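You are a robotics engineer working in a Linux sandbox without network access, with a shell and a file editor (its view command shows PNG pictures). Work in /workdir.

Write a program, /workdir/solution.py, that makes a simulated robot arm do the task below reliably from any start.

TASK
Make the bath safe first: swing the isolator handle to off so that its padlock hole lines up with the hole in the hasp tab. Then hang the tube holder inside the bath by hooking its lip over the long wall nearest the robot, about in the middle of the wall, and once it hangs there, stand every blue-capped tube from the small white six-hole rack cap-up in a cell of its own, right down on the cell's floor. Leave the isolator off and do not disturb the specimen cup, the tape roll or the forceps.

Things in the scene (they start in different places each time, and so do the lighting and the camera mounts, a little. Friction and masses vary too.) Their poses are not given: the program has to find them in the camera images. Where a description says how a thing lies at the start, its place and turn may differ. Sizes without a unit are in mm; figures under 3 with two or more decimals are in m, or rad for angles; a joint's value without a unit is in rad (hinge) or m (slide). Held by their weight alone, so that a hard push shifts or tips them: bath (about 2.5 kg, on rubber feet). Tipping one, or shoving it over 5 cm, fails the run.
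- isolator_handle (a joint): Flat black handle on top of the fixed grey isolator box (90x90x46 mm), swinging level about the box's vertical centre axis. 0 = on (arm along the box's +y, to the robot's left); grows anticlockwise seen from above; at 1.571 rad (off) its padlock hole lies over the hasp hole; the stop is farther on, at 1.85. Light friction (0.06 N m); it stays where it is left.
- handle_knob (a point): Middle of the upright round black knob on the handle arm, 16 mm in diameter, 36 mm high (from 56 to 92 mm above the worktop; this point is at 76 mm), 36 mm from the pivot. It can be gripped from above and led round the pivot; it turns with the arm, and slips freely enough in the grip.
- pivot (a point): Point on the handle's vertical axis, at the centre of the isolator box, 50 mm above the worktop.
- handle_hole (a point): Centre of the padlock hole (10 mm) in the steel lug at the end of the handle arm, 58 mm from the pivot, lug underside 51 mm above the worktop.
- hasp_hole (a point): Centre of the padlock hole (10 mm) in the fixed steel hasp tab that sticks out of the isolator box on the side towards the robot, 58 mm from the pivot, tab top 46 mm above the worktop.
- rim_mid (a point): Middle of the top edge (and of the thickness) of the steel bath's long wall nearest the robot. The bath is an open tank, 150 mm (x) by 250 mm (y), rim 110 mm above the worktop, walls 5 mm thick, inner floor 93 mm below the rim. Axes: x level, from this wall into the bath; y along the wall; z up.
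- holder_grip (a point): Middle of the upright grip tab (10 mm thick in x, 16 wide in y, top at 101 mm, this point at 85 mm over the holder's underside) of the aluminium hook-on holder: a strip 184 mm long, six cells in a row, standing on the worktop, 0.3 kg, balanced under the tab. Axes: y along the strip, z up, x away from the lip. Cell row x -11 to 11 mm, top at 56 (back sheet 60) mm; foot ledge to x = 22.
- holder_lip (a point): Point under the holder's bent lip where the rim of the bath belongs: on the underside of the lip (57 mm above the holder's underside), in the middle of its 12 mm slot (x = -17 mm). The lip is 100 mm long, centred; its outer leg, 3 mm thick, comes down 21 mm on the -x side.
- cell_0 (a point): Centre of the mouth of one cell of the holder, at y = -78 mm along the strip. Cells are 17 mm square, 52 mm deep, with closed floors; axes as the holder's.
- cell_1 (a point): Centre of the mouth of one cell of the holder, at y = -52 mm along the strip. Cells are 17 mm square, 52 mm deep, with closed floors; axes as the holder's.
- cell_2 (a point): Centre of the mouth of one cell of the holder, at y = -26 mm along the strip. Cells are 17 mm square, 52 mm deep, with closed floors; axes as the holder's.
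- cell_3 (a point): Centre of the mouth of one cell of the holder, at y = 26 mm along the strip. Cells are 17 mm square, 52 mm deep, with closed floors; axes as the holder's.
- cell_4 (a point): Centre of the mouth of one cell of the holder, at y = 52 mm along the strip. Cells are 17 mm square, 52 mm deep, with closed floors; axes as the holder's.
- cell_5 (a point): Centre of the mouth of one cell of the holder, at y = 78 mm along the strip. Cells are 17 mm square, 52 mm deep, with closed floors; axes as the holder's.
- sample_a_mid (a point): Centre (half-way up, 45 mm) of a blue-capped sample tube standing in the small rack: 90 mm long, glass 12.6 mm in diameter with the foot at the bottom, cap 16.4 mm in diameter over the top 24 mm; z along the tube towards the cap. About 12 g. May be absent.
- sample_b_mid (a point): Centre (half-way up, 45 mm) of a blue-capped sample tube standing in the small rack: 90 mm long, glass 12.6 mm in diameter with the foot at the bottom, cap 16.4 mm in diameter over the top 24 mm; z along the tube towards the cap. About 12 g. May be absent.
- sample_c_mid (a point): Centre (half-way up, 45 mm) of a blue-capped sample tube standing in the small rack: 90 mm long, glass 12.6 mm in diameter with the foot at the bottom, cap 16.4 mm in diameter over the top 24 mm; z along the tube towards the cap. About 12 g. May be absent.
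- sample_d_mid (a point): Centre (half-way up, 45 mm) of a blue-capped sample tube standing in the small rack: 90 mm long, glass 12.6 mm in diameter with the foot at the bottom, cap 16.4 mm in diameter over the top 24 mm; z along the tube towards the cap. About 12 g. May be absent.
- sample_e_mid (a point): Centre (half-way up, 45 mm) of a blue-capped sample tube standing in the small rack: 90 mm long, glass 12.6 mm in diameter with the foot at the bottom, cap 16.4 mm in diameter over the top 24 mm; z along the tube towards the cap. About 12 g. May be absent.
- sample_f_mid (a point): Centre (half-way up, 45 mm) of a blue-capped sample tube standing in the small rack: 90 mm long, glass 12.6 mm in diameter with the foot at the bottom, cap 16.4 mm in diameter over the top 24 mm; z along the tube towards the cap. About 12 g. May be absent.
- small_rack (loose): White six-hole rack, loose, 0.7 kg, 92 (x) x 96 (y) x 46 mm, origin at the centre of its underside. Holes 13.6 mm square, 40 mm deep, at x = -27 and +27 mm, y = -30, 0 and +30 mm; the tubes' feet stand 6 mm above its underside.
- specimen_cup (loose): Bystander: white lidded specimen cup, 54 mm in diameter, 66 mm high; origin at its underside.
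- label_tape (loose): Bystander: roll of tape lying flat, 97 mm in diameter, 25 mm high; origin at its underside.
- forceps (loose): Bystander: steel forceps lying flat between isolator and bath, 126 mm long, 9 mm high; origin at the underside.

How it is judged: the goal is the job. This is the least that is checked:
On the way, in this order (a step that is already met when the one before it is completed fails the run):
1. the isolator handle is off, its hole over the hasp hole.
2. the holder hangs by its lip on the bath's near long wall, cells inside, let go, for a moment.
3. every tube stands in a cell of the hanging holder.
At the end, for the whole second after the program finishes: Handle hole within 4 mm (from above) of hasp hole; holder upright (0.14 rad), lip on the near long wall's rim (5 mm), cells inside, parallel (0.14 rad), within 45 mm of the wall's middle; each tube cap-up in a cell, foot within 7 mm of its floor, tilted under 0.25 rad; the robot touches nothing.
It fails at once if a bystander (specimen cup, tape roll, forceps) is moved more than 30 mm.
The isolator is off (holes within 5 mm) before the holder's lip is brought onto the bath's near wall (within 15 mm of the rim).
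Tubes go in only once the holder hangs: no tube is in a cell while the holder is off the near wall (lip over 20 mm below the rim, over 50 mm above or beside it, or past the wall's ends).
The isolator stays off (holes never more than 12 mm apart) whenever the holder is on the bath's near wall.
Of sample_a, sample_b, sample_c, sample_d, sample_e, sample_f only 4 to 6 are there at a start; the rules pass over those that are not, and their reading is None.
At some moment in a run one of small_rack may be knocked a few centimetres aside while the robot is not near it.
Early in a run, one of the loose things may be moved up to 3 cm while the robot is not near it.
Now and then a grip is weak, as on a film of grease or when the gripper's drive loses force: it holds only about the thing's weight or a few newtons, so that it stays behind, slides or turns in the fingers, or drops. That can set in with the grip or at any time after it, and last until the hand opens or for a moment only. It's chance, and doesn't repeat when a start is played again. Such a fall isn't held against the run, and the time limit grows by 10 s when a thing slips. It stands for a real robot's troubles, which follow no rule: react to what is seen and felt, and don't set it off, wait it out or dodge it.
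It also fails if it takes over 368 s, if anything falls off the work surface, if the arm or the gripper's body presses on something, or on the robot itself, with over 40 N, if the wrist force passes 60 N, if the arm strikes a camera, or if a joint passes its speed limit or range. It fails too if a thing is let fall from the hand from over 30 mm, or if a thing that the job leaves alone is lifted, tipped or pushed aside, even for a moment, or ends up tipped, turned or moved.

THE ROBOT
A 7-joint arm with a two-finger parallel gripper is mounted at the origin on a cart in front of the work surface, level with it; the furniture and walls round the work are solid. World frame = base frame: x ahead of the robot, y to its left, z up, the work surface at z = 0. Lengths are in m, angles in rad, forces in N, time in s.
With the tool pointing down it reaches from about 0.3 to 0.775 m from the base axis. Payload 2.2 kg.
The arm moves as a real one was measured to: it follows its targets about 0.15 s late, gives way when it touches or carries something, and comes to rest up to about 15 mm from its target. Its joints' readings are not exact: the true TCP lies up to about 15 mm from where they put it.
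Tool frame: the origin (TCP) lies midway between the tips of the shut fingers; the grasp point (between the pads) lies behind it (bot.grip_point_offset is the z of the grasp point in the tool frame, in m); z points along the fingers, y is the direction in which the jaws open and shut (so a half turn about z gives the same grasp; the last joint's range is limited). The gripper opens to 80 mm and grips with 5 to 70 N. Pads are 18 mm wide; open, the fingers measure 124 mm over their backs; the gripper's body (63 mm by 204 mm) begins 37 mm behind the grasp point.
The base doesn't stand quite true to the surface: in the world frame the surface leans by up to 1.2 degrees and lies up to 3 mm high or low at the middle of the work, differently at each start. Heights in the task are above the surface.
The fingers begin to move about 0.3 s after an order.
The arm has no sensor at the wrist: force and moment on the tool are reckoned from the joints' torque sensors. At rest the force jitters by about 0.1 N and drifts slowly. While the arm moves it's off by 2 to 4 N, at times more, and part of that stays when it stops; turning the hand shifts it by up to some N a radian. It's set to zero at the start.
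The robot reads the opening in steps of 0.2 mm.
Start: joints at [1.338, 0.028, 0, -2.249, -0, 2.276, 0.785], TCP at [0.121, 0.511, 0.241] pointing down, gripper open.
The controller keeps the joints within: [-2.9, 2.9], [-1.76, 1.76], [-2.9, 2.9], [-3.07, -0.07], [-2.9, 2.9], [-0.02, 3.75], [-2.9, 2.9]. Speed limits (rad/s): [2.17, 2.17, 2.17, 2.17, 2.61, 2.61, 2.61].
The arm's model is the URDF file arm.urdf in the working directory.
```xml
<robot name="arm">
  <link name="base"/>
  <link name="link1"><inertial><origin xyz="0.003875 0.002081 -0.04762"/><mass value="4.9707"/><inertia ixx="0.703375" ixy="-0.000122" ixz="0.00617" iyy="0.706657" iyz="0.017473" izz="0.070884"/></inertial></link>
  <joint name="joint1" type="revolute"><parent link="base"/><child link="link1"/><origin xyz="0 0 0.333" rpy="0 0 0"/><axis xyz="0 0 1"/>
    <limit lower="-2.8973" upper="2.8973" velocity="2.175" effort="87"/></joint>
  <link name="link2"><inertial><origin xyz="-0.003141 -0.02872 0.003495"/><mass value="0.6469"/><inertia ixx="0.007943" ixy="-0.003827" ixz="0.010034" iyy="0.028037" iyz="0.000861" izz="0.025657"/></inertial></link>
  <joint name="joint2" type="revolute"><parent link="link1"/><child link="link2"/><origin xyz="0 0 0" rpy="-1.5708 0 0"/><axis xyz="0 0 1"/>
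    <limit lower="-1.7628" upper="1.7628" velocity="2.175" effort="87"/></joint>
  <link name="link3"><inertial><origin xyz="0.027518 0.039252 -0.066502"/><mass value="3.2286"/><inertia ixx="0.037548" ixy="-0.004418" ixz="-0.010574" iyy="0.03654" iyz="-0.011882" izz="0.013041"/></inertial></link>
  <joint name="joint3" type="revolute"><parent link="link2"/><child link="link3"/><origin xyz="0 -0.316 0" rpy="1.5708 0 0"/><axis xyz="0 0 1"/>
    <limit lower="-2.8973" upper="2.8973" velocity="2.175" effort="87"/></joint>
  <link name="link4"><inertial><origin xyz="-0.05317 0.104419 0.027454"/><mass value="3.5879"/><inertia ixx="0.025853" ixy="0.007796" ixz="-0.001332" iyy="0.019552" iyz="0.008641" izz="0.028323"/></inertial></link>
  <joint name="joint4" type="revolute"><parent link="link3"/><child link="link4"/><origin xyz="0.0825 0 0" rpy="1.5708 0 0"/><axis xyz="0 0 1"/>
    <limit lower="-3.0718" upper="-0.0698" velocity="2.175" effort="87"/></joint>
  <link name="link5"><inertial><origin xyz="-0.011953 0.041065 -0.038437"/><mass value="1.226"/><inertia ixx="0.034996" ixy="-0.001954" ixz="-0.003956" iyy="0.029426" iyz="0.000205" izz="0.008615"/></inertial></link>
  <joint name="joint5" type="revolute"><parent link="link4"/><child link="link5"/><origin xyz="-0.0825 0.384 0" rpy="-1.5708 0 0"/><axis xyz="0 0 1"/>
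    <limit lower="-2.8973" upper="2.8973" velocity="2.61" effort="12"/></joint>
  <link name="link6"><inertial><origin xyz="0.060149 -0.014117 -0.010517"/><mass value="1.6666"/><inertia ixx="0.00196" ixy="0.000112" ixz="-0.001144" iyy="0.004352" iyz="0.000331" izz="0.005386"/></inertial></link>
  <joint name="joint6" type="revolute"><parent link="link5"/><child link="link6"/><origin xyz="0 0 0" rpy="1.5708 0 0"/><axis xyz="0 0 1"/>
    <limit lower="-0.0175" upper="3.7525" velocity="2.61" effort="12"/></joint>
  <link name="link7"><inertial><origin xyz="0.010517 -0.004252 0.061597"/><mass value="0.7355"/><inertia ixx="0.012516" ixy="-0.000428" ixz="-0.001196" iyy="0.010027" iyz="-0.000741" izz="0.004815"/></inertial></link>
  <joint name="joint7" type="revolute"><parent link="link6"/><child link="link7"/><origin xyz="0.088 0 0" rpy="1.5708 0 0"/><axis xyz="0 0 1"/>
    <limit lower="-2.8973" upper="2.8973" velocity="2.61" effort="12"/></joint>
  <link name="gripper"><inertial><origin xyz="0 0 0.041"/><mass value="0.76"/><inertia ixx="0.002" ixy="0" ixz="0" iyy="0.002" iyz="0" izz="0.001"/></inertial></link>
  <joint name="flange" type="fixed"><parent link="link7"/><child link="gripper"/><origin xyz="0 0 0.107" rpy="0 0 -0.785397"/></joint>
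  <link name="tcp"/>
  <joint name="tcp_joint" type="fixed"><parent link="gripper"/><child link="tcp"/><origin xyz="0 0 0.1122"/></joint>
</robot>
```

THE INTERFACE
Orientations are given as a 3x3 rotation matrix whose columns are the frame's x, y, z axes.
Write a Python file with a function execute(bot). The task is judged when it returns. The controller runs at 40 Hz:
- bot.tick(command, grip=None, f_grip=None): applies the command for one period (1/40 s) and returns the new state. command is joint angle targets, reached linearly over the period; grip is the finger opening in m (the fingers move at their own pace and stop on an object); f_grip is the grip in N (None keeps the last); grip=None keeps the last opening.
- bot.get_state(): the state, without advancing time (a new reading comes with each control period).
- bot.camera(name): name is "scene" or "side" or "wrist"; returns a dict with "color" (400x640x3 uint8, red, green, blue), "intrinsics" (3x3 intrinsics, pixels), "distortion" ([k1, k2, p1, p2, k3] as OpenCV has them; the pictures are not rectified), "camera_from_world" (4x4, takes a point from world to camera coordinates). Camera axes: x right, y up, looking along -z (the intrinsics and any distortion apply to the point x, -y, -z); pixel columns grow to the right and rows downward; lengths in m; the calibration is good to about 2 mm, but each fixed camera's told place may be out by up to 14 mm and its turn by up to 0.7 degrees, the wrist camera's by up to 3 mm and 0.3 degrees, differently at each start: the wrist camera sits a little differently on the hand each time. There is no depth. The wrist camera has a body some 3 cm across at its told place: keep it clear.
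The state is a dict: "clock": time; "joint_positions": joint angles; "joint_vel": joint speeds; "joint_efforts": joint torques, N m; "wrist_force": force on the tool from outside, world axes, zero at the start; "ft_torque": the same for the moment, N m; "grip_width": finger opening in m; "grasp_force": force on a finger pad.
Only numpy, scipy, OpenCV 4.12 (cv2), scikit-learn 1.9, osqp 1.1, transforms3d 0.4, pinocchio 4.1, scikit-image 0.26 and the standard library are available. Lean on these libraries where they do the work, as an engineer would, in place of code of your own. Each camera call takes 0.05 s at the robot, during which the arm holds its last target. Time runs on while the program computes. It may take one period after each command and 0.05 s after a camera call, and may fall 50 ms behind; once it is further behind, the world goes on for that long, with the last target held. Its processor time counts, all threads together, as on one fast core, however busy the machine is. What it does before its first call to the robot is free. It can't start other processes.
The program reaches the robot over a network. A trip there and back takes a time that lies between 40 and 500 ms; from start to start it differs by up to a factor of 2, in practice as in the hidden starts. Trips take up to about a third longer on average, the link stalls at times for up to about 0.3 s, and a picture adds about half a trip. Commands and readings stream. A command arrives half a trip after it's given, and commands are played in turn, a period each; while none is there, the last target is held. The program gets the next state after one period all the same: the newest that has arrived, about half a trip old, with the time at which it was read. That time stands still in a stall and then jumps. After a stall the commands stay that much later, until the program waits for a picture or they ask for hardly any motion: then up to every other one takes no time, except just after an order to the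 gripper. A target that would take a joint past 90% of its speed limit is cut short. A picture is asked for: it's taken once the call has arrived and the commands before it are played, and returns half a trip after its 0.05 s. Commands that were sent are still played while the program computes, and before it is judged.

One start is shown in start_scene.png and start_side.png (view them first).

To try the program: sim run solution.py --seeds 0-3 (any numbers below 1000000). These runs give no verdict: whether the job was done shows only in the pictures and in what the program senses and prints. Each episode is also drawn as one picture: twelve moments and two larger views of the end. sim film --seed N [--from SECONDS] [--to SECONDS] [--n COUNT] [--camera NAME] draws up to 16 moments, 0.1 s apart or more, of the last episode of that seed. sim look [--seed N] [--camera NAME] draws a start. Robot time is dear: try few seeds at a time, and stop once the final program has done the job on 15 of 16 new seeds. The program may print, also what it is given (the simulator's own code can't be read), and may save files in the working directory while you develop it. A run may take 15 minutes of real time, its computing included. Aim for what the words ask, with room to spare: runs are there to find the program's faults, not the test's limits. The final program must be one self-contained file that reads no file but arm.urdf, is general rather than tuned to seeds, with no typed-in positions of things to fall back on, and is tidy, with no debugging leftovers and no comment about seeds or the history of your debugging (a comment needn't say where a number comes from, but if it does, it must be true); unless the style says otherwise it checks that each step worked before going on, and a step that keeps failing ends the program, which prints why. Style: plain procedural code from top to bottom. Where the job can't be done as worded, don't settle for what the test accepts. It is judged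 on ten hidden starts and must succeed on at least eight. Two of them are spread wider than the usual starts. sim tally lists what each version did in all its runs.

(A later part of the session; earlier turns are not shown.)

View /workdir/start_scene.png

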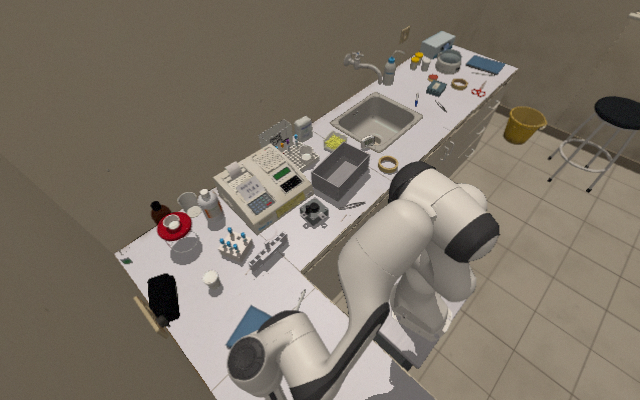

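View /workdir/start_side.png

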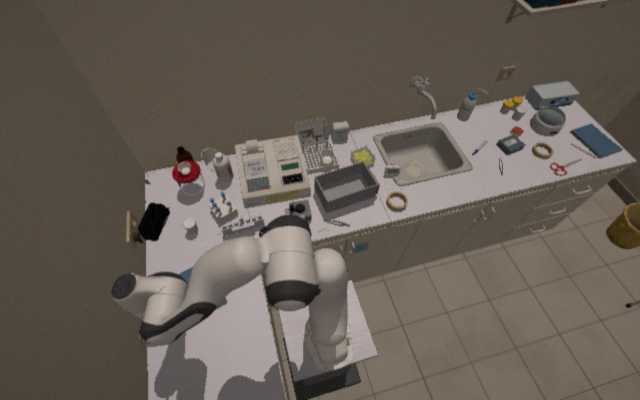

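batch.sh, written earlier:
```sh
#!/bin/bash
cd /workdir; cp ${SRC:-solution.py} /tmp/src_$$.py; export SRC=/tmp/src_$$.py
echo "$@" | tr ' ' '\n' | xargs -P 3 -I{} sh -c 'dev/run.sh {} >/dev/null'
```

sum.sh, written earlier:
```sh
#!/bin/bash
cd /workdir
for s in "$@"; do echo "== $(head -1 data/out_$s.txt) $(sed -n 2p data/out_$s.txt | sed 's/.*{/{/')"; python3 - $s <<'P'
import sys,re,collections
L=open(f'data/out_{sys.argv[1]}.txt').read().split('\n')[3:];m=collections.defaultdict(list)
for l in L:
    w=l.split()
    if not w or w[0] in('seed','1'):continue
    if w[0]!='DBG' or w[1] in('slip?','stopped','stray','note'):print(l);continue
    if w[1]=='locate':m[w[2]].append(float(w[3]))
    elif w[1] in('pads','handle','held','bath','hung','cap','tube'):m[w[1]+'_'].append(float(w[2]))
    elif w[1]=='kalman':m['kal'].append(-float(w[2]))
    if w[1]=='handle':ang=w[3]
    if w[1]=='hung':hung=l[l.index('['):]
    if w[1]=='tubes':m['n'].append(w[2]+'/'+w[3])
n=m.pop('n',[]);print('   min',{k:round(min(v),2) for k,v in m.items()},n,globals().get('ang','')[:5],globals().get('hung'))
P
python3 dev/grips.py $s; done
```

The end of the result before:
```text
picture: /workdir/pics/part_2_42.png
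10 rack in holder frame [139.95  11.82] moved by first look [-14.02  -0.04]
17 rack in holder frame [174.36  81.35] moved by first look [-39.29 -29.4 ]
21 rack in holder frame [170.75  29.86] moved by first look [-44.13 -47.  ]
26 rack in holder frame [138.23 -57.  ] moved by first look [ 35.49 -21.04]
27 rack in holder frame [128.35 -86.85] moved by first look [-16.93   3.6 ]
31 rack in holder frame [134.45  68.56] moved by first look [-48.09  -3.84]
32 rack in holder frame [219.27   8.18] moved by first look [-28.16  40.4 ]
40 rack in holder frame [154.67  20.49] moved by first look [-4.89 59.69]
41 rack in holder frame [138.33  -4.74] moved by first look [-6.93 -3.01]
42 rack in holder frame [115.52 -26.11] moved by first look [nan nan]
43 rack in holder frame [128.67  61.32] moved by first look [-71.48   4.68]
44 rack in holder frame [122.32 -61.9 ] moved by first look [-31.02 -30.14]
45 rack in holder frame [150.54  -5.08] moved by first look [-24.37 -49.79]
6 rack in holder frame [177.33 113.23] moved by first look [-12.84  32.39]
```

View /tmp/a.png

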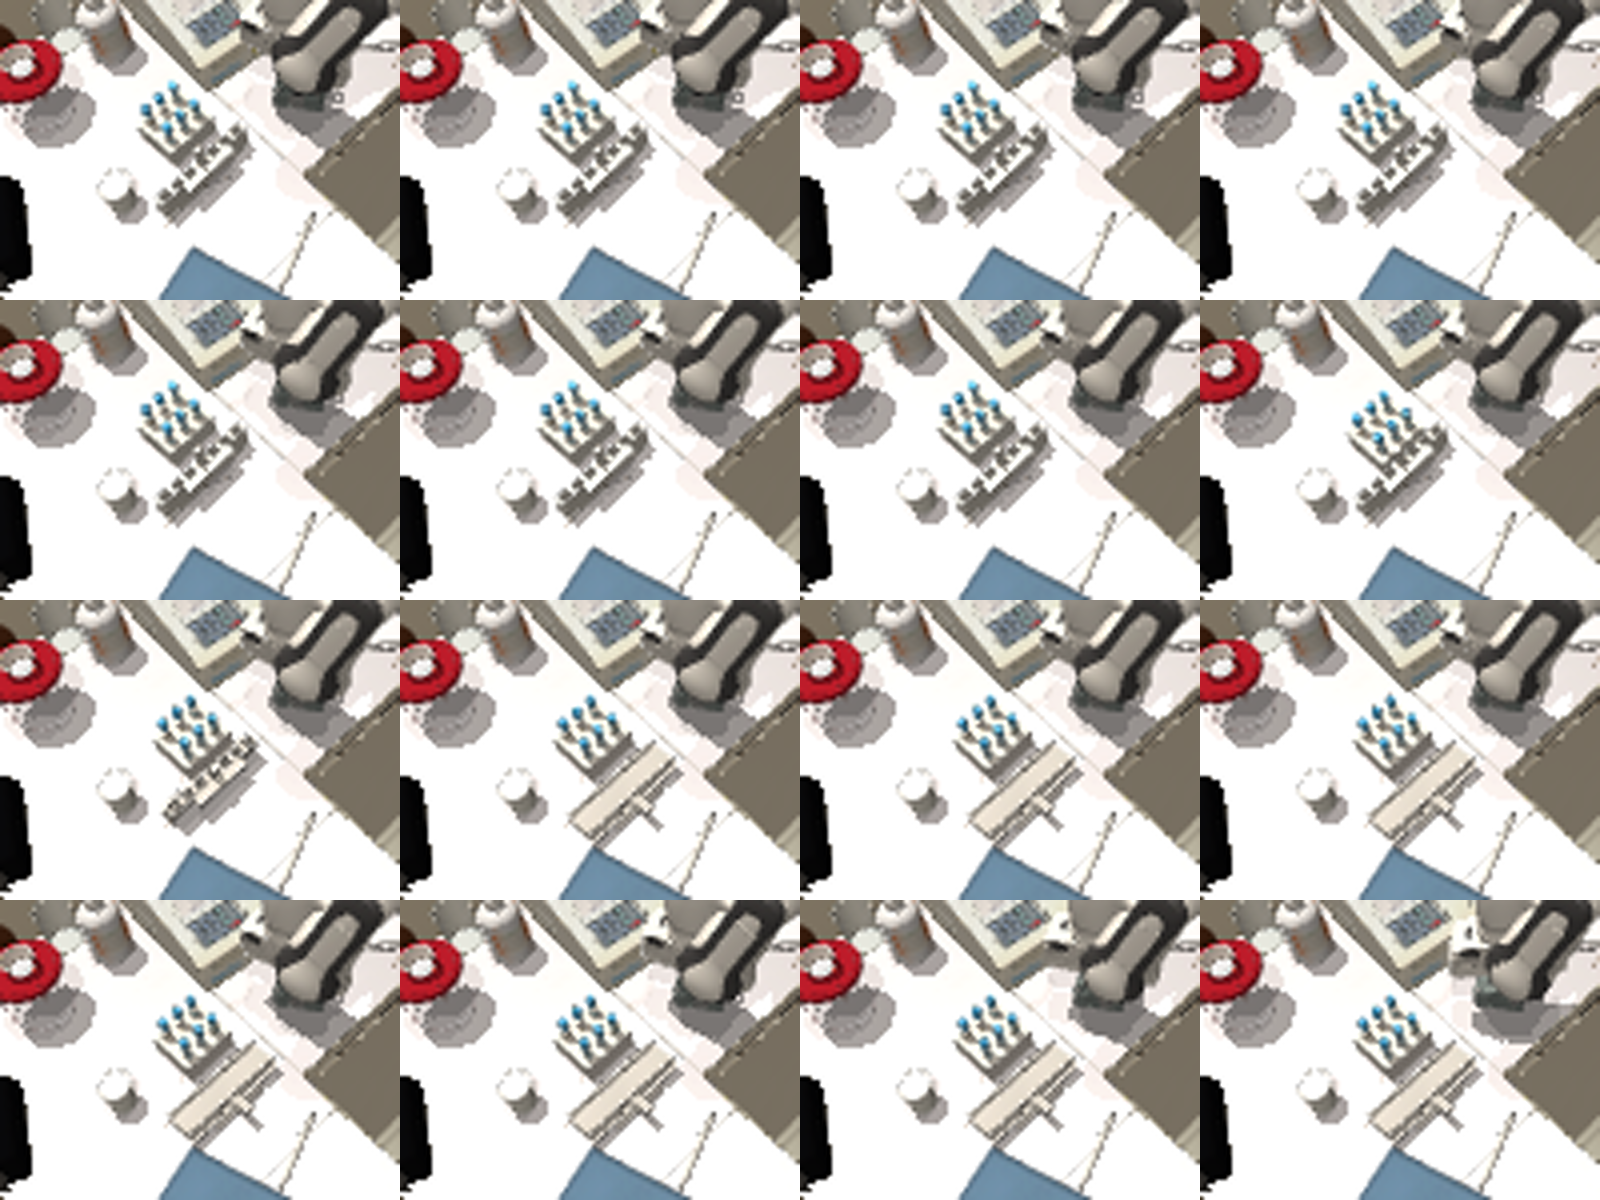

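```bash
cd /workdir && PYTHONPATH=dev python3 - <<'E'
from ed import *
rep('''WORKTOP_SHADE = 0.6
''','''def placed(shape, T):
    """The shape moved by T, each face shaded by how far it then turns upwards."""
    normals = [solid["normals"] @ T[:3, :3].T for solid in shape]
    return [{"normals": n, "offsets": solid["offsets"] + n @ T[:3, 3], "shades": 0.5 * n[:, 2].clip(0),
             "points": apply(T, solid["points"]), "along": solid["along"] @ T[:3, :3].T}
            for solid, n in zip(shape, normals)]


def tipped_back(angle):
    """Pose of the holder tipped about the bottom edge of its back sheet, towards its lip."""
    return nudged(frame(x=-10.7 * MM), np.array([0, 0, 0, 0, -angle, 0])) @ frame(x=10.7 * MM)


WORKTOP_SHADE = 0.6
''')
rep('''VIVID = {''','''TOPPLED = np.arctan2(36, 25.8 - 10.7)      # tipped back this far, it rests on its lip
VIVID = {''')
rep('''"holder": (HOLDER, 56 * MM)}''','''"holder": (HOLDER, 56 * MM),
          "toppled holder": (placed(HOLDER, tipped_back(TOPPLED)), 36 * MM)}''')
rep('''    keep = (abs(points[:, 2] - height) < 7 * MM) & (along[:, 2] == 0)
''','''    keep = (abs(points[:, 2] - height) < 10 * MM) & (abs(along[:, 2]) < 0.5)
''')
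rep('''        missing = [name for name in THINGS if name not in r.places and not spot_thing(r, views, name)]
        missing += ["rack"] * (len(cluster) < 4)
''','''        for name in ("isolator", "bath", "holder"):
            if name not in r.places:
                spot_thing(r, views, name)
        missing = [name for name in LANDMARKS if name not in r.places] + ["rack"] * (len(cluster) < 4)
''')
rep('''"""Find isolator, bath, holder, and the rack, which is where the most blue caps stand close together."""''',
    '''"""Find isolator, bath, the holder if it stands, and the rack, where the most blue caps stand close together."""''')
between('def find(r','# ---------------------------------------------------------------- the isolator','''def find(r, name, viewpoint):
    """Go and look at a thing, which may have been moved, from viewpoint(its pose). Returns whether it was seen."""
    for lift, radius in ((0.0, 0.06), (0.07, 0.12)):
        travel(r, raised(viewpoint(r.places[name]), lift), 0.19)
        if locate(r, look(r), name, radius):
            return True
    return False


def clashes(r, pose):
    """Whether the gripper's body, lowered to `pose`, would meet the bath or the isolator."""
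    body = apply(pose, np.array([(x, y, z) for x in (-34, 0, 34) for y in range(-105, 106, 15) for z in (-44, -110)]) * MM)
    bath, isolator = (apply(inv(r.places[name]), body) / MM for name in ("bath", "isolator"))
    return (((abs(bath[:, :2]) < (78, 128)).all(1) & (bath[:, 2] < 115)).any()
            or ((abs(isolator[:, :2]) < (65, 50)).all(1) & (isolator[:, 2] < 95)).any())


''')
import re
s=open('solution.py').read()
save()
s=open('solution.py').read()
i=s.rindex('def clashes');j=s.index('def pick_fallen_tube')
open('solution.py','w').write(s[:i]+s[j:])
E
PYTHONPATH=dev python3 - <<'E'
from ed import *
between('def pick_holder','def see_bath','''def over(place, height=0.17):
    """The hand above the holder's tab, its jaws across the strip."""
    return place @ hand((0, 0, height), np.pi / 2)


def right_holder(r):
    """Take the toppled holder by the sides of its tab, turn it upright and stand it where it lay."""
    tick(r, grip=40 * MM)
    if not find(r, "toppled holder", lambda place: over(place @ frame(x=-0.03))):
        raise Failed("the toppled holder cannot be made out")
    lying = r.places["toppled holder"]
    standing = lying @ frame(x=-0.035)
    hold = hand((0, 0, 88 * MM), np.pi, 0.53) @ frame(z=-r.bot.grip_point_offset)
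    turn = [lying @ frame(-0.035 * u, 0, 0.008) @ tipped_back((1 - u) * TOPPLED) @ hold for u in np.linspace(0, 1, 10)]
    gripping = lying @ tipped_back(TOPPLED) @ hold
    if any(clashes(r, pose) for pose in [gripping, *turn]):
        raise Failed("the holder has toppled where the gripper has no room to stand it up")
    travel(r, raised(gripping, 0.05), 0.17)
    if move(r, gripping, speed=0.05, limit=6) and take_hold(r, 16 * MM, 70):
        r.load = 3.0
        if move(r, *turn, speed=0.04, limit=15, free=False):
            move(r, raised(standing @ hold, -MM), speed=0.02, limit=4, free=False)
    let_go(r, 40 * MM, 0.04)
    r.places["holder"] = standing


def recover_holder(r):
    """Look all over the worktop for the holder, and stand it up if it has toppled."""
    tick(r, grip=80 * MM)
    views = sweep(r)
    if spot_thing(r, views, "holder"):
        return
    if not spot_thing(r, views, "toppled holder"):
        raise Failed("the holder is neither standing on the worktop nor lying there on its lip")
    right_holder(r)


def pick_holder(r):
    """Lift the holder by its tab. Returns its pose in the tool frame, or None if it did not come up properly."""
    go(r, over(r.places["holder"], 0.12))
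    if not locate(r, look(r), "holder", 0.01, 0.05):
        return None
    arrive(r, over(r.places["holder"], 0.107))
    gripping = over(r.places["holder"], 0.069)
    if move(r, gripping, speed=0.06, limit=8) and take_hold(r, 10 * MM, 60):
        expected = inv(tool(r)) @ r.places["holder"]
        r.load = 3.0
        go(r, raised(tool(r), 0.015), speed=0.05)
        held = holder_in_hand(r, look(r), expected)
        if held is not None and norm(apart(expected, held)[:3]) < 5 * MM and r.state["grasp_force"] > 40:
            return held
        if held is not None:
            move(r, gripping, speed=0.02, limit=5, free=False)
    let_go(r, 28 * MM, 0.05)
    return None


''')
between('def hang_holder','# ---------------------------------------------------------------- the tubes','''def hang_holder(r):
    if not find(r, "bath", lambda bath: bath @ RIM @ hand((0.02, 0, 0.13), np.pi / 2)):
        raise Failed("the bath is no longer to be seen where it was")
    for _ in range(6):
        tick(r, grip=28 * MM)
        if "holder" not in r.places or not find(r, "holder", over):
            recover_holder(r)
            continue
        held = pick_holder(r)
        if held is None:
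            continue
        hook_holder(r, held)
        del r.places["holder"]
        r.hung, r.load = on_rim(r), 0.0
        tick(r, grip=46 * MM)
        if inspect_holder(r) is not None:
            return
    raise Failed("the holder keeps slipping from the fingers")


''')
save()
E
grep -n "def clashes" solution.py
python3 - <<'E'
import sys,time; sys.path.insert(0,'/workdir/dev')
from ov import *
log,pics,fits=load(42);ims=[]
for n in (9,10):
    v=view_of(pics[n])
    for name in ("holder","toppled holder"):
        rough,f,_=best_match([v],name,0.12,np.arange(-.9,.9,.05),LOOSELY,centre=(.47,.31))
        print(n,name,rough,f.score,f.pose[:3,3]*1e3,pin.log3(f.pose[:3,:3]))
    ims.append(overlay(v,[(THINGS[name][0],f.pose,[],None)],f=3))
lying=levelled(f.pose)
v=view_of(pics[1]);rough,f,_=best_match([v,view_of(pics[2]),view_of(pics[3])],name,0.18,np.arange(-.9,.9,.05),LOOSELY);print('upright seen as toppled',rough,f.score)
sheet(ims,'/tmp/a.png')
for x,y,yaw in [(*lying[:2,3],yaw_of(lying))]+[(x,y,a) for x in (.42,.5) for y in (.2,.36) for a in(-.4,.4)]:
    ly=frame(x,y,0,yaw);r=rstate(pics[9])
    hold = hand((0, 0, 88 * MM), np.pi, 0.53) @ frame(z=0.0085)
    turn = [ly @ frame(-0.035 * u, 0, 0.008) @ tipped_back((1 - u) * TOPPLED) @ hold for u in np.linspace(0, 1, 10)]
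    g=ly @ tipped_back(TOPPLED) @ hold
    p=joint_path(r,route(r,raised(g,.05),.17)+[g]+turn)
    print(x,y,yaw,None if p is None else (p[0].min(0),p[0].max(0)),any(clashes(r,t) for t in turn))
E
```

View /tmp/a.png

```text
683:def clashes(r, pose):
9 holder 0.26244393984476727 0.28165993 [480.09 270.12 -12.35] [-0.03 -0.01  0.04]
9 toppled holder 0.5954163479030348 0.5438066 [456.56 311.38  -8.88] [ 0.   -0.03  0.03]
10 holder 0.24496791097852919 0.22458741 [438.48 317.08  -5.34] [-0.01  0.06  0.03]
10 toppled holder 0.6041532440736406 0.5130312 [455.33 314.75  -2.29] [0.03 0.01 0.03]
upright seen as toppled 0.4153157313377849 0.30979517
0.4553335017289855 0.3147549261725971 0.027602922794070037 (array([ 0.33, -0.02, -0.02, -2.58, -2.  ,  1.99, -1.94]), array([ 0.7 ,  0.52,  0.24, -1.94,  0.15,  2.94,  0.23])) False
0.42 0.2 -0.4 (array([ 0.26, -0.18,  0.01, -2.74, -1.7 ,  2.18, -1.91]), array([ 0.64,  0.29,  0.12, -2.15,  0.4 ,  2.89,  0.33])) False
0.42 0.2 0.4 None False
0.42 0.36 -0.4 (array([ 0.34,  0.13,  0.01, -2.34, -1.26,  2.2 , -1.62]), array([ 0.94,  0.48,  0.31, -2.05,  0.38,  2.68,  0.1 ])) False
0.42 0.36 0.4 (array([ 0.49, -0.03, -0.22, -2.58, -2.47,  1.93, -2.12]), array([ 0.83,  0.53,  0.17, -1.9 ,  0.05,  3.13,  0.36])) False
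0.5 0.2 -0.4 (array([ 0.14, -0.02, -0.06, -2.56, -1.69,  2.07, -1.86]), array([ 0.62,  0.46,  0.18, -2.03,  0.29,  2.85,  0.2 ])) False
0.5 0.2 0.4 None True
0.5 0.36 -0.4 (array([ 0.28,  0.23, -0.05, -2.2 , -1.23,  2.07, -1.59]), array([ 0.89,  0.64,  0.31, -1.77,  0.27,  2.63, -0.04])) False
0.5 0.36 0.4 (array([ 0.27,  0.11, -0.37, -2.44, -2.5 ,  1.78, -2.1 ]), array([ 0.87,  0.72,  0.32, -1.6 , -0.01,  3.24,  0.26])) False
```

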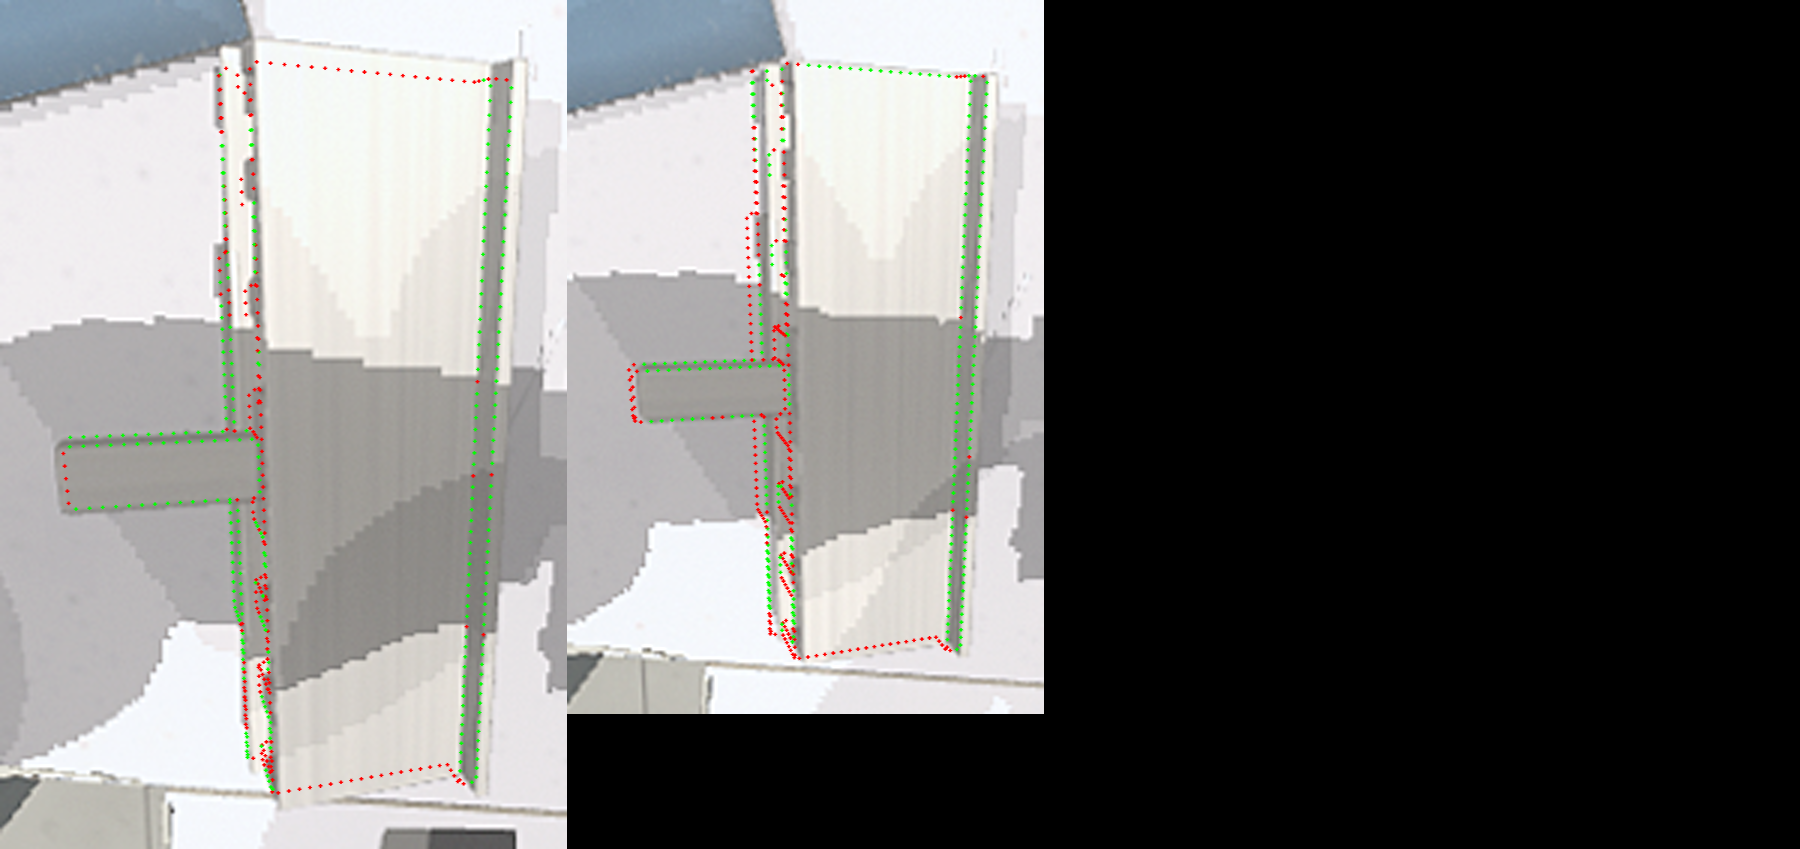

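```bash
cd /workdir && python3 - <<'E'
import sys,time; sys.path.insert(0,'/workdir/dev')
from ov import *
log,pics,fits=load(42);ims=[]
for n in (9,10):
    v=view_of(pics[n]);best=None
    for a in (1.0,1.1,1.174,1.25,1.35,1.45,1.57):
      sh=placed(HOLDER,tipped_back(a))
      f=best_of(fit(v,sh,frame(x,y,z,.03),np.array([.01,.01,.003,.005,.01,.05])) for x in (.45,.454,.458) for y in (.309,.313) for z in (0,.005))
      print(n,a,round(f.score,2),f.pose[:3,3]*1e3,pin.log3(f.pose[:3,:3])*1e3)
      if best is None or f.score>best[0].score:best=f,sh
    ims.append(overlay(v,[(best[1],best[0].pose,[],None)],f=4))
sheet(ims,'/tmp/a.png')
E
```

View /tmp/a.png

```text
9 1.0 0.41 [454.94 315.22  -4.93] [-2.02 -4.96 25.94]
9 1.1 0.49 [457.8  315.01   0.69] [ -0.1  -17.51  28.23]
9 1.174 0.63 [459.89 314.89   2.91] [ 0.77 -0.38 29.4 ]
9 1.25 0.44 [460.48 313.93   2.27] [-1.99 18.03 32.74]
9 1.35 0.43 [456.62 308.83  -4.54] [ 0.28 -4.81 26.96]
9 1.45 0.4 [459.46 308.93   3.31] [ 0.13  4.64 26.41]
9 1.57 0.58 [463.03 309.73  13.17] [ 0.87 12.08 26.3 ]
10 1.0 0.49 [450.54 314.45  -9.5 ] [ 0.88  0.79 27.83]
10 1.1 0.5 [458.06 315.09   1.49] [  0.38 -14.39  25.76]
10 1.174 0.65 [459.86 315.11   3.57] [ 3.04 -1.2  28.62]
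10 1.25 0.51 [461.41 315.14   6.87] [ 1.44 22.35 30.93]
10 1.35 0.52 [457.04 311.02  -1.95] [  1.19 -11.99  31.61]
10 1.45 0.48 [459.39 311.18   6.78] [ 0.09  4.56 26.33]
10 1.57 0.64 [462.45 310.46   9.64] [ 0.78 25.2  29.02]
```

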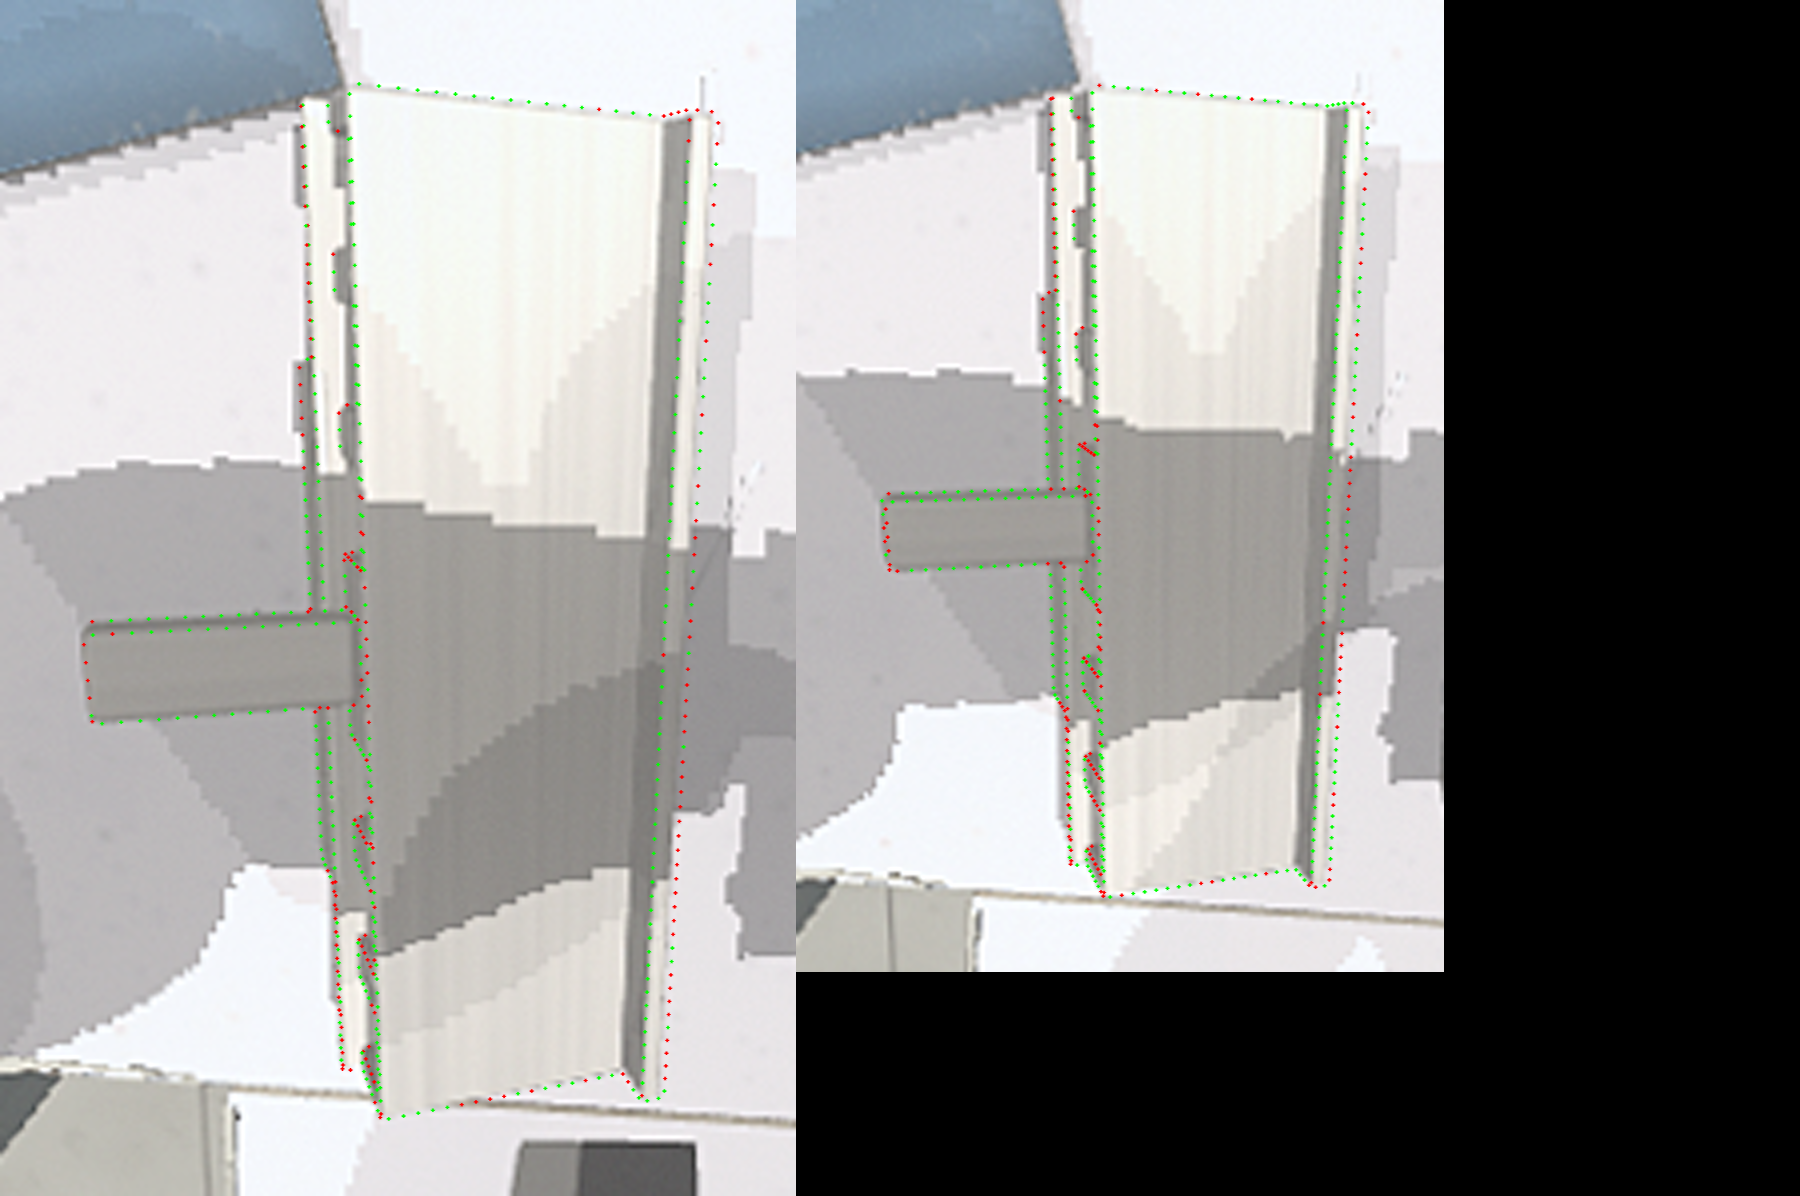

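```bash
cd /workdir && PYTHONPATH=dev python3 - <<'E'
from ed import *
between("    # Tipping the guess a little","def locate",'''    # Shifting or tipping the guess a little gets its edges off the shadows and other edges that run beside them.
    steps = np.diag([3.5 * MM, 0, 0, *spread[3:5], 0])[[0, 3, 4]]
    guesses = [nudged(T @ frame(z=height), step) @ frame(z=-height) for step in (*steps, *-steps)]
    return rough, best_of([found] + [fit(view, shape, guess, spread) for guess in guesses]), view


''')
rep('def spot_thing(r, views, name):','def spot_thing(r, views, name, enough=0.5):')
rep('if rough < 0.3 or found.score < 0.5:','if rough < 0.3 or found.score < enough:')
rep('spot_thing(r, views, "toppled holder"):','spot_thing(r, views, "toppled holder", enough=0.4):')
rep('Look for a standing thing all over','Look for a thing all over')
rep('Find a standing thing again','Find a thing again')
rep('Learn from a thing seen standing on','Learn from a thing seen resting on')
save()
E
python3 dev/replay.py 41 31 42 | grep -e survey -e belief -e "locate [bh]"; dev/batch.sh 42 46 47; dev/sum.sh 42 46 47; sed -n 20,50p data/out_42.txt
```

```text
DBG survey isolator 0.54 0.84 [ 0.5  -0.09  0.01]
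DBG survey bath 0.75 0.69 [ 0.54 -0.33  0.01]
DBG survey holder 0.5 0.72 [ 0.48  0.31 -0.  ]
DBG survey toppled holder 0.53 0.36 [ 0.43 -0.01  0.  ]
DBG locate bath 0.8801745 [ 4.69  9.81  1.47 -8.    0.13 -9.2 ]
DBG locate holder 0.7714584 [19.44  3.97  1.01  1.91  2.77 -5.97]
DBG locate holder 0.6815277 [-0.27 -0.03  0.01 -0.72  3.28  1.12]
41 belief [ 0.    8.85  1.67  1.03 13.54 -2.47 12.38 -0.04  1.02  2.67  3.44 -1.4  -0.57  2.65 19.63  7.3 ] 10.42205286026001
DBG survey isolator 0.51 0.77 [ 0.49 -0.06  0.01]
DBG survey bath 0.8 0.8 [ 0.55 -0.27  0.01]
DBG survey holder 0.57 0.78 [0.51 0.21 0.01]
DBG survey toppled holder 0.62 0.32 [ 0.47 -0.33 -0.03]
DBG locate bath 0.9016853 [  7.28   0.24  -0.08   0.11  -5.11 -13.24]
DBG locate holder 0.83667433 [-0.52  1.41  0.75 -0.36  9.45  0.38]
DBG locate holder 0.808081 [ 0.27  1.02  1.22  9.84 -6.45  2.79]
31 belief [ 0.    8.96 -0.07 -2.27 12.19  0.01 14.36 -1.9   1.19  0.79  1.79 -3.39 -2.02 10.35 -4.58 22.39] 11.840881824493408
DBG survey isolator 0.52 0.79 [0.49 0.07 0.01]
DBG survey bath 0.75 0.96 [ 0.57 -0.31  0.01]
DBG survey holder 0.57 0.77 [0.49 0.31 0.01]
DBG survey toppled holder 0.4 0.31 [ 0.66 -0.28  0.  ]
DBG locate bath 0.94758666 [ 3.78 -1.96 -0.42  1.53  2.95 -5.95]
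DBG locate holder 0.26125005 [ -1.23 -33.9   -9.13  -0.12   1.02 -36.97]
DBG locate holder 0.21846737 [-28.65  13.22  -4.02   3.03  -3.95 -49.39]
42 belief [ 0.    0.9   2.71 -6.82 14.34  0.42 16.5   1.19 -0.64  0.37 -0.18 -0.85  0.92 -3.53 -9.21  3.7 ] 10.28065037727356
== seed 42: ran (249.1 s, 10.93 s of it while the program computed) {'wrist_N': 4.34, 'joint_speed': 0.6}
    DBG note cluster 6 [0.6  0.29]
42 19s:F20.0-20.0/w15.5-15.5 59s:F69.8-69.9/w15.5-15.5 75s:F60.0-60.0/w9.6-9.6 101s:F25.0-25.0/w15.7-15.7 128s:F25.0-25.0/w15.7-15.7 152s:F25.0-25.0/w15.7-15.7 177s:F25.0-25.0/w15.7-15.7 201s:F25.0-25.0/w15.7-15.7 225s:F25.0-25.0/w15.7-15.7
== seed 46: ran (200.9 s, 7.04 s of it while the program computed) {'wrist_N': 5.09, 'joint_speed': 0.61}
    DBG note cluster 5 [0.6  0.33]
    Done: the isolator is off, the holder hangs in the bath, and its cells hold all 5 tubes.
   min {'pads_': 0.92, 'kal': -6.3, 'isolator': 0.69, 'handle_': 0.71, 'bath': 0.94, 'holder': 0.73, 'held_': 0.72, 'bath_': 0.89, 'hung_': 0.73, 'cap_': 0.77, 'tube_': 0.55} ['5/0', '4/1', '3/2', '2/3', '1/4', '0/5'] 1.561 [  3.6   -0.41   0.24   0.83 131.38  -0.25]
46 20s:F20.0-20.0/w15.5-15.5 41s:F60.0-60.0/w9.6-9.6 69s:F25.0-25.0/w15.7-15.7 95s:F25.0-25.0/w15.7-15.7 121s:F25.0-25.0/w15.7-15.7 147s:F25.0-25.0/w15.7-15.7 174s:F25.0-25.0/w15.7-15.7
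== seed 47: ran (211.37 s, 8.72 s of it while the program computed) {'wrist_N': 4.6, 'joint_speed': 0.61}
    DBG note cluster 5 [0.6  0.32]
    DBG stopped [-0.44 -0.35  5.05] 45.0667
    Done: the isolator is off, the holder hangs in the bath, and its cells hold all 5 tubes.
   min {'pads_': 0.94, 'kal': -6.2, 'isolator': 0.68, 'handle_': 0.67, 'bath': 0.97, 'holder': 0.8, 'held_': 0.68, 'bath_': 0.83, 'hung_': 0.76, 'cap_': 0.66, 'tube_': 0.67} ['5/0', '5/0', '4/1', '3/2', '2/3', '1/4', '0/5'] 1.560 [  3.54  -0.24  -0.24  -0.17 129.52   1.13]
47 20s:F20.0-20.0/w15.5-15.5 41s:F30.1-30.2/w9.9-9.9 54s:F60.0-60.0/w9.6-9.6 82s:F0.0-0.6/w0.5-16.2 93s:F25.0-25.0/w15.7-15.7 117s:F25.0-25.0/w15.7-15.7 141s:F25.0-25.0/w15.7-15.7 164s:F25.0-25.0/w15.7-15.7 187s:F25.0-25.0/w15.7-15.7
    DBG kalman 2.6 [0. 3. 1. 2. 1. 2. 1.]
    DBG locate isolator 0.847061 [-0.13  0.52  0.55  6.07 -0.24  0.91]
    DBG kalman 2.5 [0. 3. 1. 2. 1. 3. 2. 1.]
    DBG handle 0.77137524 1.554890935619113 29.4
    DBG locate bath 0.9424231 [ 3.41 -1.82 -0.36  1.15  4.49 -5.55]
    DBG kalman 3.3 [1. 2. 1. 2. 0. 3. 2. 1. 1.]
    DBG locate holder 0.20758338 [-28.81  20.53  -1.21   1.91  -2.63 -48.89]
    DBG locate holder 0.20518439 [-29.06  17.37   3.39  -0.99  -1.29 -49.16]
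    DBG survey holder 0.38 0.29 [ 0.66 -0.24 -0.04]
    DBG survey toppled holder 0.68 0.64 [ 0.46  0.31 -0.  ]
    DBG kalman 22.6 [ 0.  2.  2.  2.  0.  3.  3.  1.  1. 23.]
    DBG locate toppled holder 0.65418744 [ 2.82  0.91  3.68  7.79 -7.77  2.06]
    DBG kalman 34.5 [ 0.  2.  1.  5.  0.  4.  2.  0.  1. 34. 11.]
    DBG hold 0.01551 69.8640489578247
    DBG locate holder 0.7672261 [ 0.47 -0.62 -2.28 -2.13  4.75  6.99]
    DBG kalman 29.0 [ 0.  2.  1.  2.  0.  4.  2.  0.  0. 29. 26.  1.]
    DBG locate holder 0.7123582 [-0.31 -0.14  0.06 -1.06  3.81 -1.44]
    DBG kalman 30.1 [ 0.  2.  1.  2.  1.  5.  3.  0.  0. 29. 30.  0.  1.]
    DBG hold 0.009635 60.00080645084381
    DBG held 0.76128024 [ 0.15 -0.05 -0.07  0.38 -0.01  2.82]
    DBG held 0.7589978 [-0.18  0.74  0.26  8.65 -0.67 -1.3 ]
    DBG bath 0.9232865 [-1.55 -1.16  0.03  0.41 -3.16 -1.67]
    DBG held 0.7803194 [  0.12  -1.23   0.56 -19.67  -2.58  -0.94]
    DBG bath 0.87550884 [ 0.   -0.24 -0.15  1.09 -3.33  0.22]
    DBG held 0.7555869 [ 0.1  -0.29  0.28 -4.45 -2.01 -0.11]
    DBG down [-3.04 -0.42  1.36 -5.05 -1.73 -0.23]
    DBG bath 0.8678566 [-0.11  0.36  0.18  0.22 -1.93 -0.47]
    DBG hung 0.8860443 [  3.48  -0.33   0.01  -0.98 134.13  -0.47]
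    DBG caps [0.85 0.87 0.81 0.65 0.88 0.75]
    DBG tubes 6 0
    DBG cap 0.77401674 [-0.5  -0.7  -0.61] 1.0999999999999996
Traceback (most recent call last):
  File "<stdin>", line 7, in <module>
ValueError: could not convert string to float: 'holder'
```

```bash
cd /workdir && tail -9 data/out_42.txt; sim film --seed 42 --from 56 --to 69 --n 12 --camera scene && python3 - <<'E'
import cv2,glob,os,numpy as np
f=max(glob.glob('/workdir/pics/part_*_42.png'),key=os.path.getmtime);im=cv2.imread(f)
t=[cv2.resize(im[r*225+80:r*225+200,c*300+50:c*300+190],None,fx=3,fy=3,interpolation=cv2.INTER_CUBIC) for r in range(3) for c in range(4)]
cv2.imwrite('/tmp/a.png',np.vstack([np.hstack(t[i*4:i*4+4]) for i in range(3)]))
E
PYTHONPATH=dev python3 - <<'E'
from ed import *
rep('def spot_thing(r, views, name, enough=0.5):','def spot_thing(r, views, name):')
rep('found.score < enough:','found.score < 0.5:')
rep('"toppled holder", enough=0.4):','"toppled holder"):')
save()
E
sed -i "s/    w=l.split()/    w=l.replace('toppled holder','toppled').split()/" dev/sum.sh
```

View /tmp/a.png

```text
    DBG cells [  3.21 -80.82] [  2.86 -53.66] [  2.42 -27.49] [ 3.61 25.65] [ 2.83 78.98] [ 3.17 51.82]
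    DBG caps []
    DBG tubes 0 6
    DBG locate isolator 0.85897654 [-0.39 -0.04 -0.08  3.2  -1.56 -6.62]
    DBG kalman 29.8 [ 0.  2.  1.  2.  1.  5.  3.  0.  0. 29. 30.  1.  1.  0.]
    DBG handle 0.73086685 1.5549245970802623 246.9083
    Done: the isolator is off, the holder hangs in the bath, and its cells hold all 6 tubes.
seed 42 drawn, picture: /workdir/pics/film_42_42.png
1 run
picture: /workdir/pics/part_3_42.png
```

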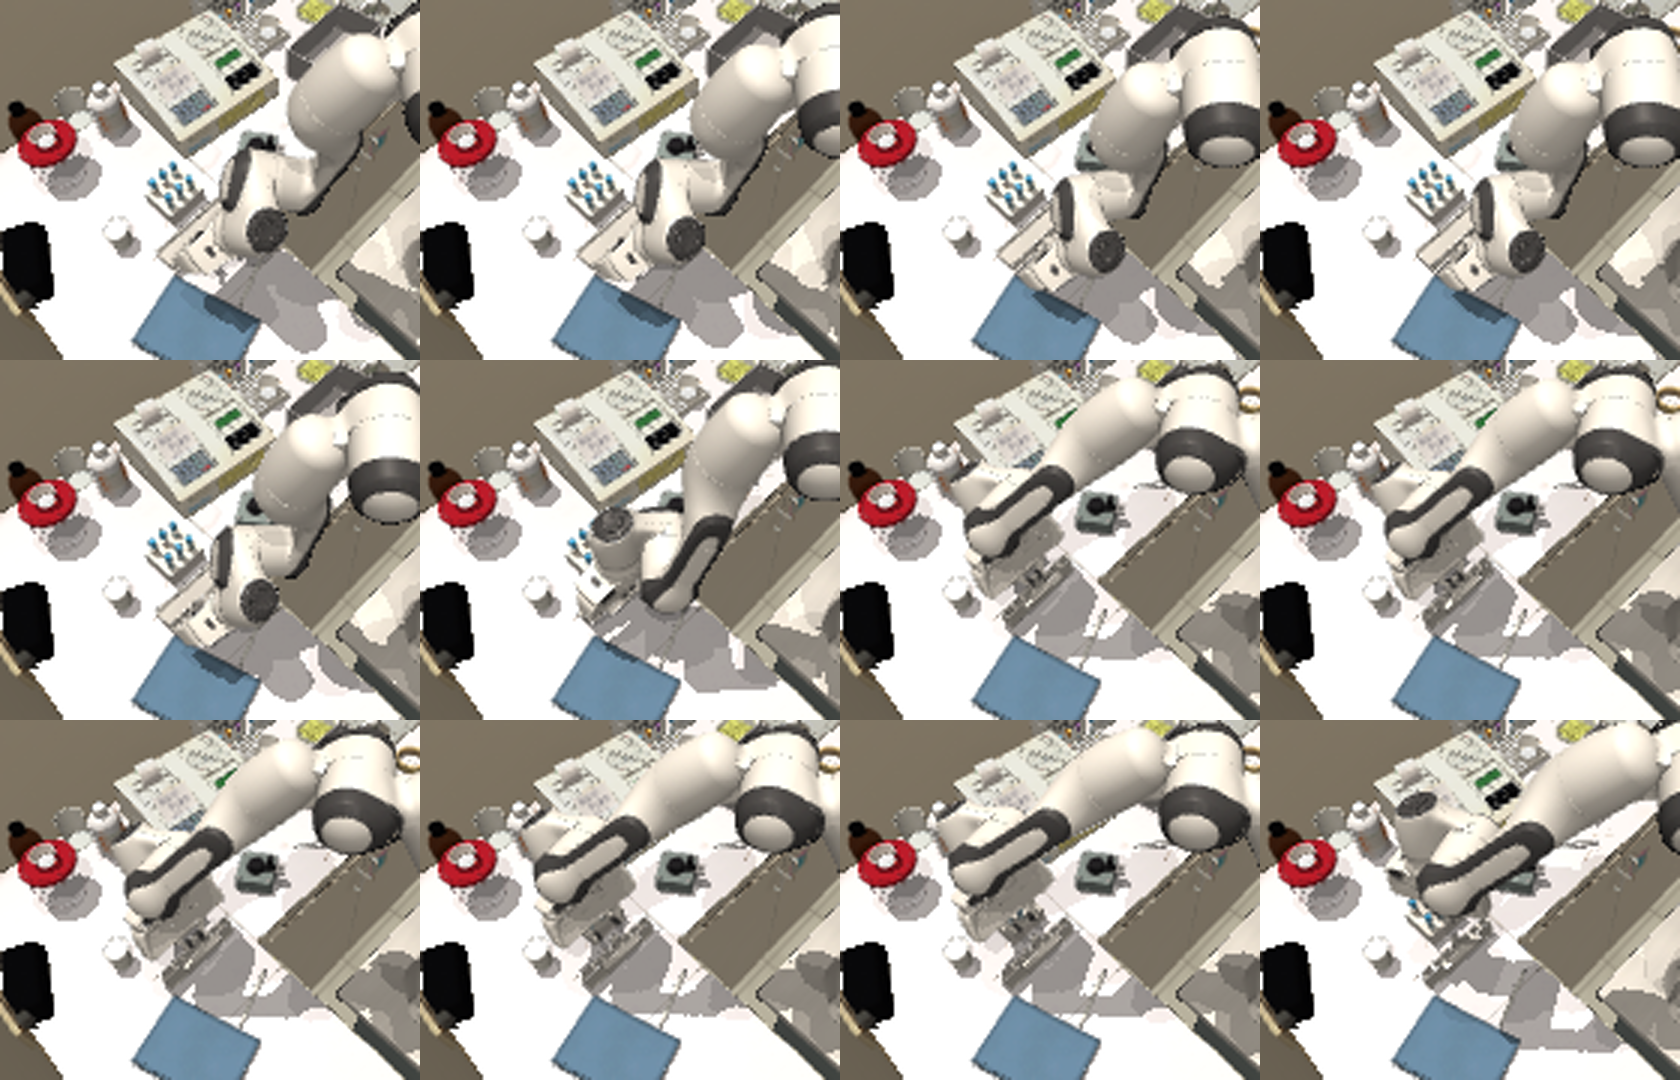

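```bash
cd /workdir && python3 - <<'E'
import sys; sys.path.insert(0,'/workdir/dev')
from ov import *
import glob
R=[]
for f in sorted(glob.glob('/workdir/data/run_*.pkl')):
    s=f.split('_')[-1][:-4]
    try:
        log,pics,fits=load(s)
        P=[p['places'] for p in pics if {'holder','bath','isolator'}<=set(p.get('places',{}))][0]
        q=np.array([l[1]['joint_positions'] for l in log])
        R.append(np.r_[np.concatenate([[*P[n][:2,3],yaw_of(P[n])] for n in('isolator','bath','holder')]),(q-LOW).min(),(HIGH-q).min()]);print(s.ljust(3),R[-1])
    except Exception as e: pass
R=np.array(R);print('min',R.min(0));print('max',R.max(0))
E
```

```text
0   [ 0.47  0.01  0.19  0.57 -0.28 -0.23  0.49  0.19  0.19  0.34  0.91]
1   [ 0.51  0.04  0.22  0.56 -0.25  0.23  0.44  0.37 -0.08  0.34  0.96]
10  [ 0.46  0.09  0.36  0.57 -0.28 -0.16  0.48  0.3   0.04  0.34  0.7 ]
11  [ 0.46  0.03  0.16  0.52 -0.25 -0.22  0.4   0.27  0.08  0.34  0.86]
12  [ 0.48  0.07  0.42  0.57 -0.28  0.02  0.41  0.25 -0.04  0.34  0.83]
17  [ 0.48  0.04  0.4   0.58 -0.3  -0.06  0.43  0.26 -0.21  0.33  0.9 ]
20  [ 0.49  0.03  0.16  0.53 -0.28 -0.05  0.42  0.31 -0.21  0.34  0.9 ]
21  [ 0.48 -0.03 -0.55  0.59 -0.28 -0.2   0.42  0.24  0.24  0.34  0.93]
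23  [ 0.51  0.02 -0.    0.58 -0.28 -0.18  0.44  0.3  -0.22  0.34  0.94]
25  [ 0.44 -0.02  0.16  0.48 -0.26 -0.06  0.47  0.19 -0.07  0.3   0.88]
26  [ 0.46  0.11  0.43  0.52 -0.3   0.12  0.47  0.31  0.24  0.32  0.81]
27  [ 0.52  0.12 -0.09  0.54 -0.26 -0.07  0.48  0.33  0.18  0.34  0.95]
31  [ 0.49 -0.06 -0.32  0.55 -0.27  0.    0.5   0.21  0.12  0.23  0.92]
32  [ 0.48  0.04  0.    0.56 -0.27 -0.08  0.39  0.27  0.06  0.32  0.85]
40  [ 0.45  0.07  0.42  0.49 -0.34  0.06  0.46  0.27  0.05  0.34  0.81]
41  [ 0.5  -0.08  0.21  0.54 -0.33  0.18  0.48  0.32 -0.07  0.34  0.88]
42  [ 0.49  0.07  0.62  0.56 -0.3   0.11  0.48  0.31  0.08  0.34  0.74]
43  [ 0.46  0.09  0.42  0.54 -0.32  0.18  0.46  0.28 -0.11  0.34  0.89]
44  [ 0.47  0.01 -0.38  0.52 -0.33  0.25  0.48  0.34  0.23  0.34  0.88]
45  [ 0.46  0.05  0.35  0.52 -0.28  0.16  0.45  0.3   0.11  0.34  0.89]
46  [ 0.51 -0.04  0.14  0.57 -0.32  0.08  0.52  0.18  0.16  0.34  0.73]
47  [ 0.5   0.05  0.12  0.56 -0.28  0.01  0.46  0.31  0.2   0.34  0.9 ]
6   [ 0.48  0.01 -0.06  0.51 -0.28 -0.06  0.42  0.24 -0.24  0.34  0.83]
min [ 0.44 -0.08 -0.55  0.48 -0.34 -0.23  0.39  0.18 -0.24  0.23  0.7 ]
max [ 0.52  0.12  0.62  0.59 -0.25  0.25  0.52  0.37  0.24  0.34  0.96]
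```

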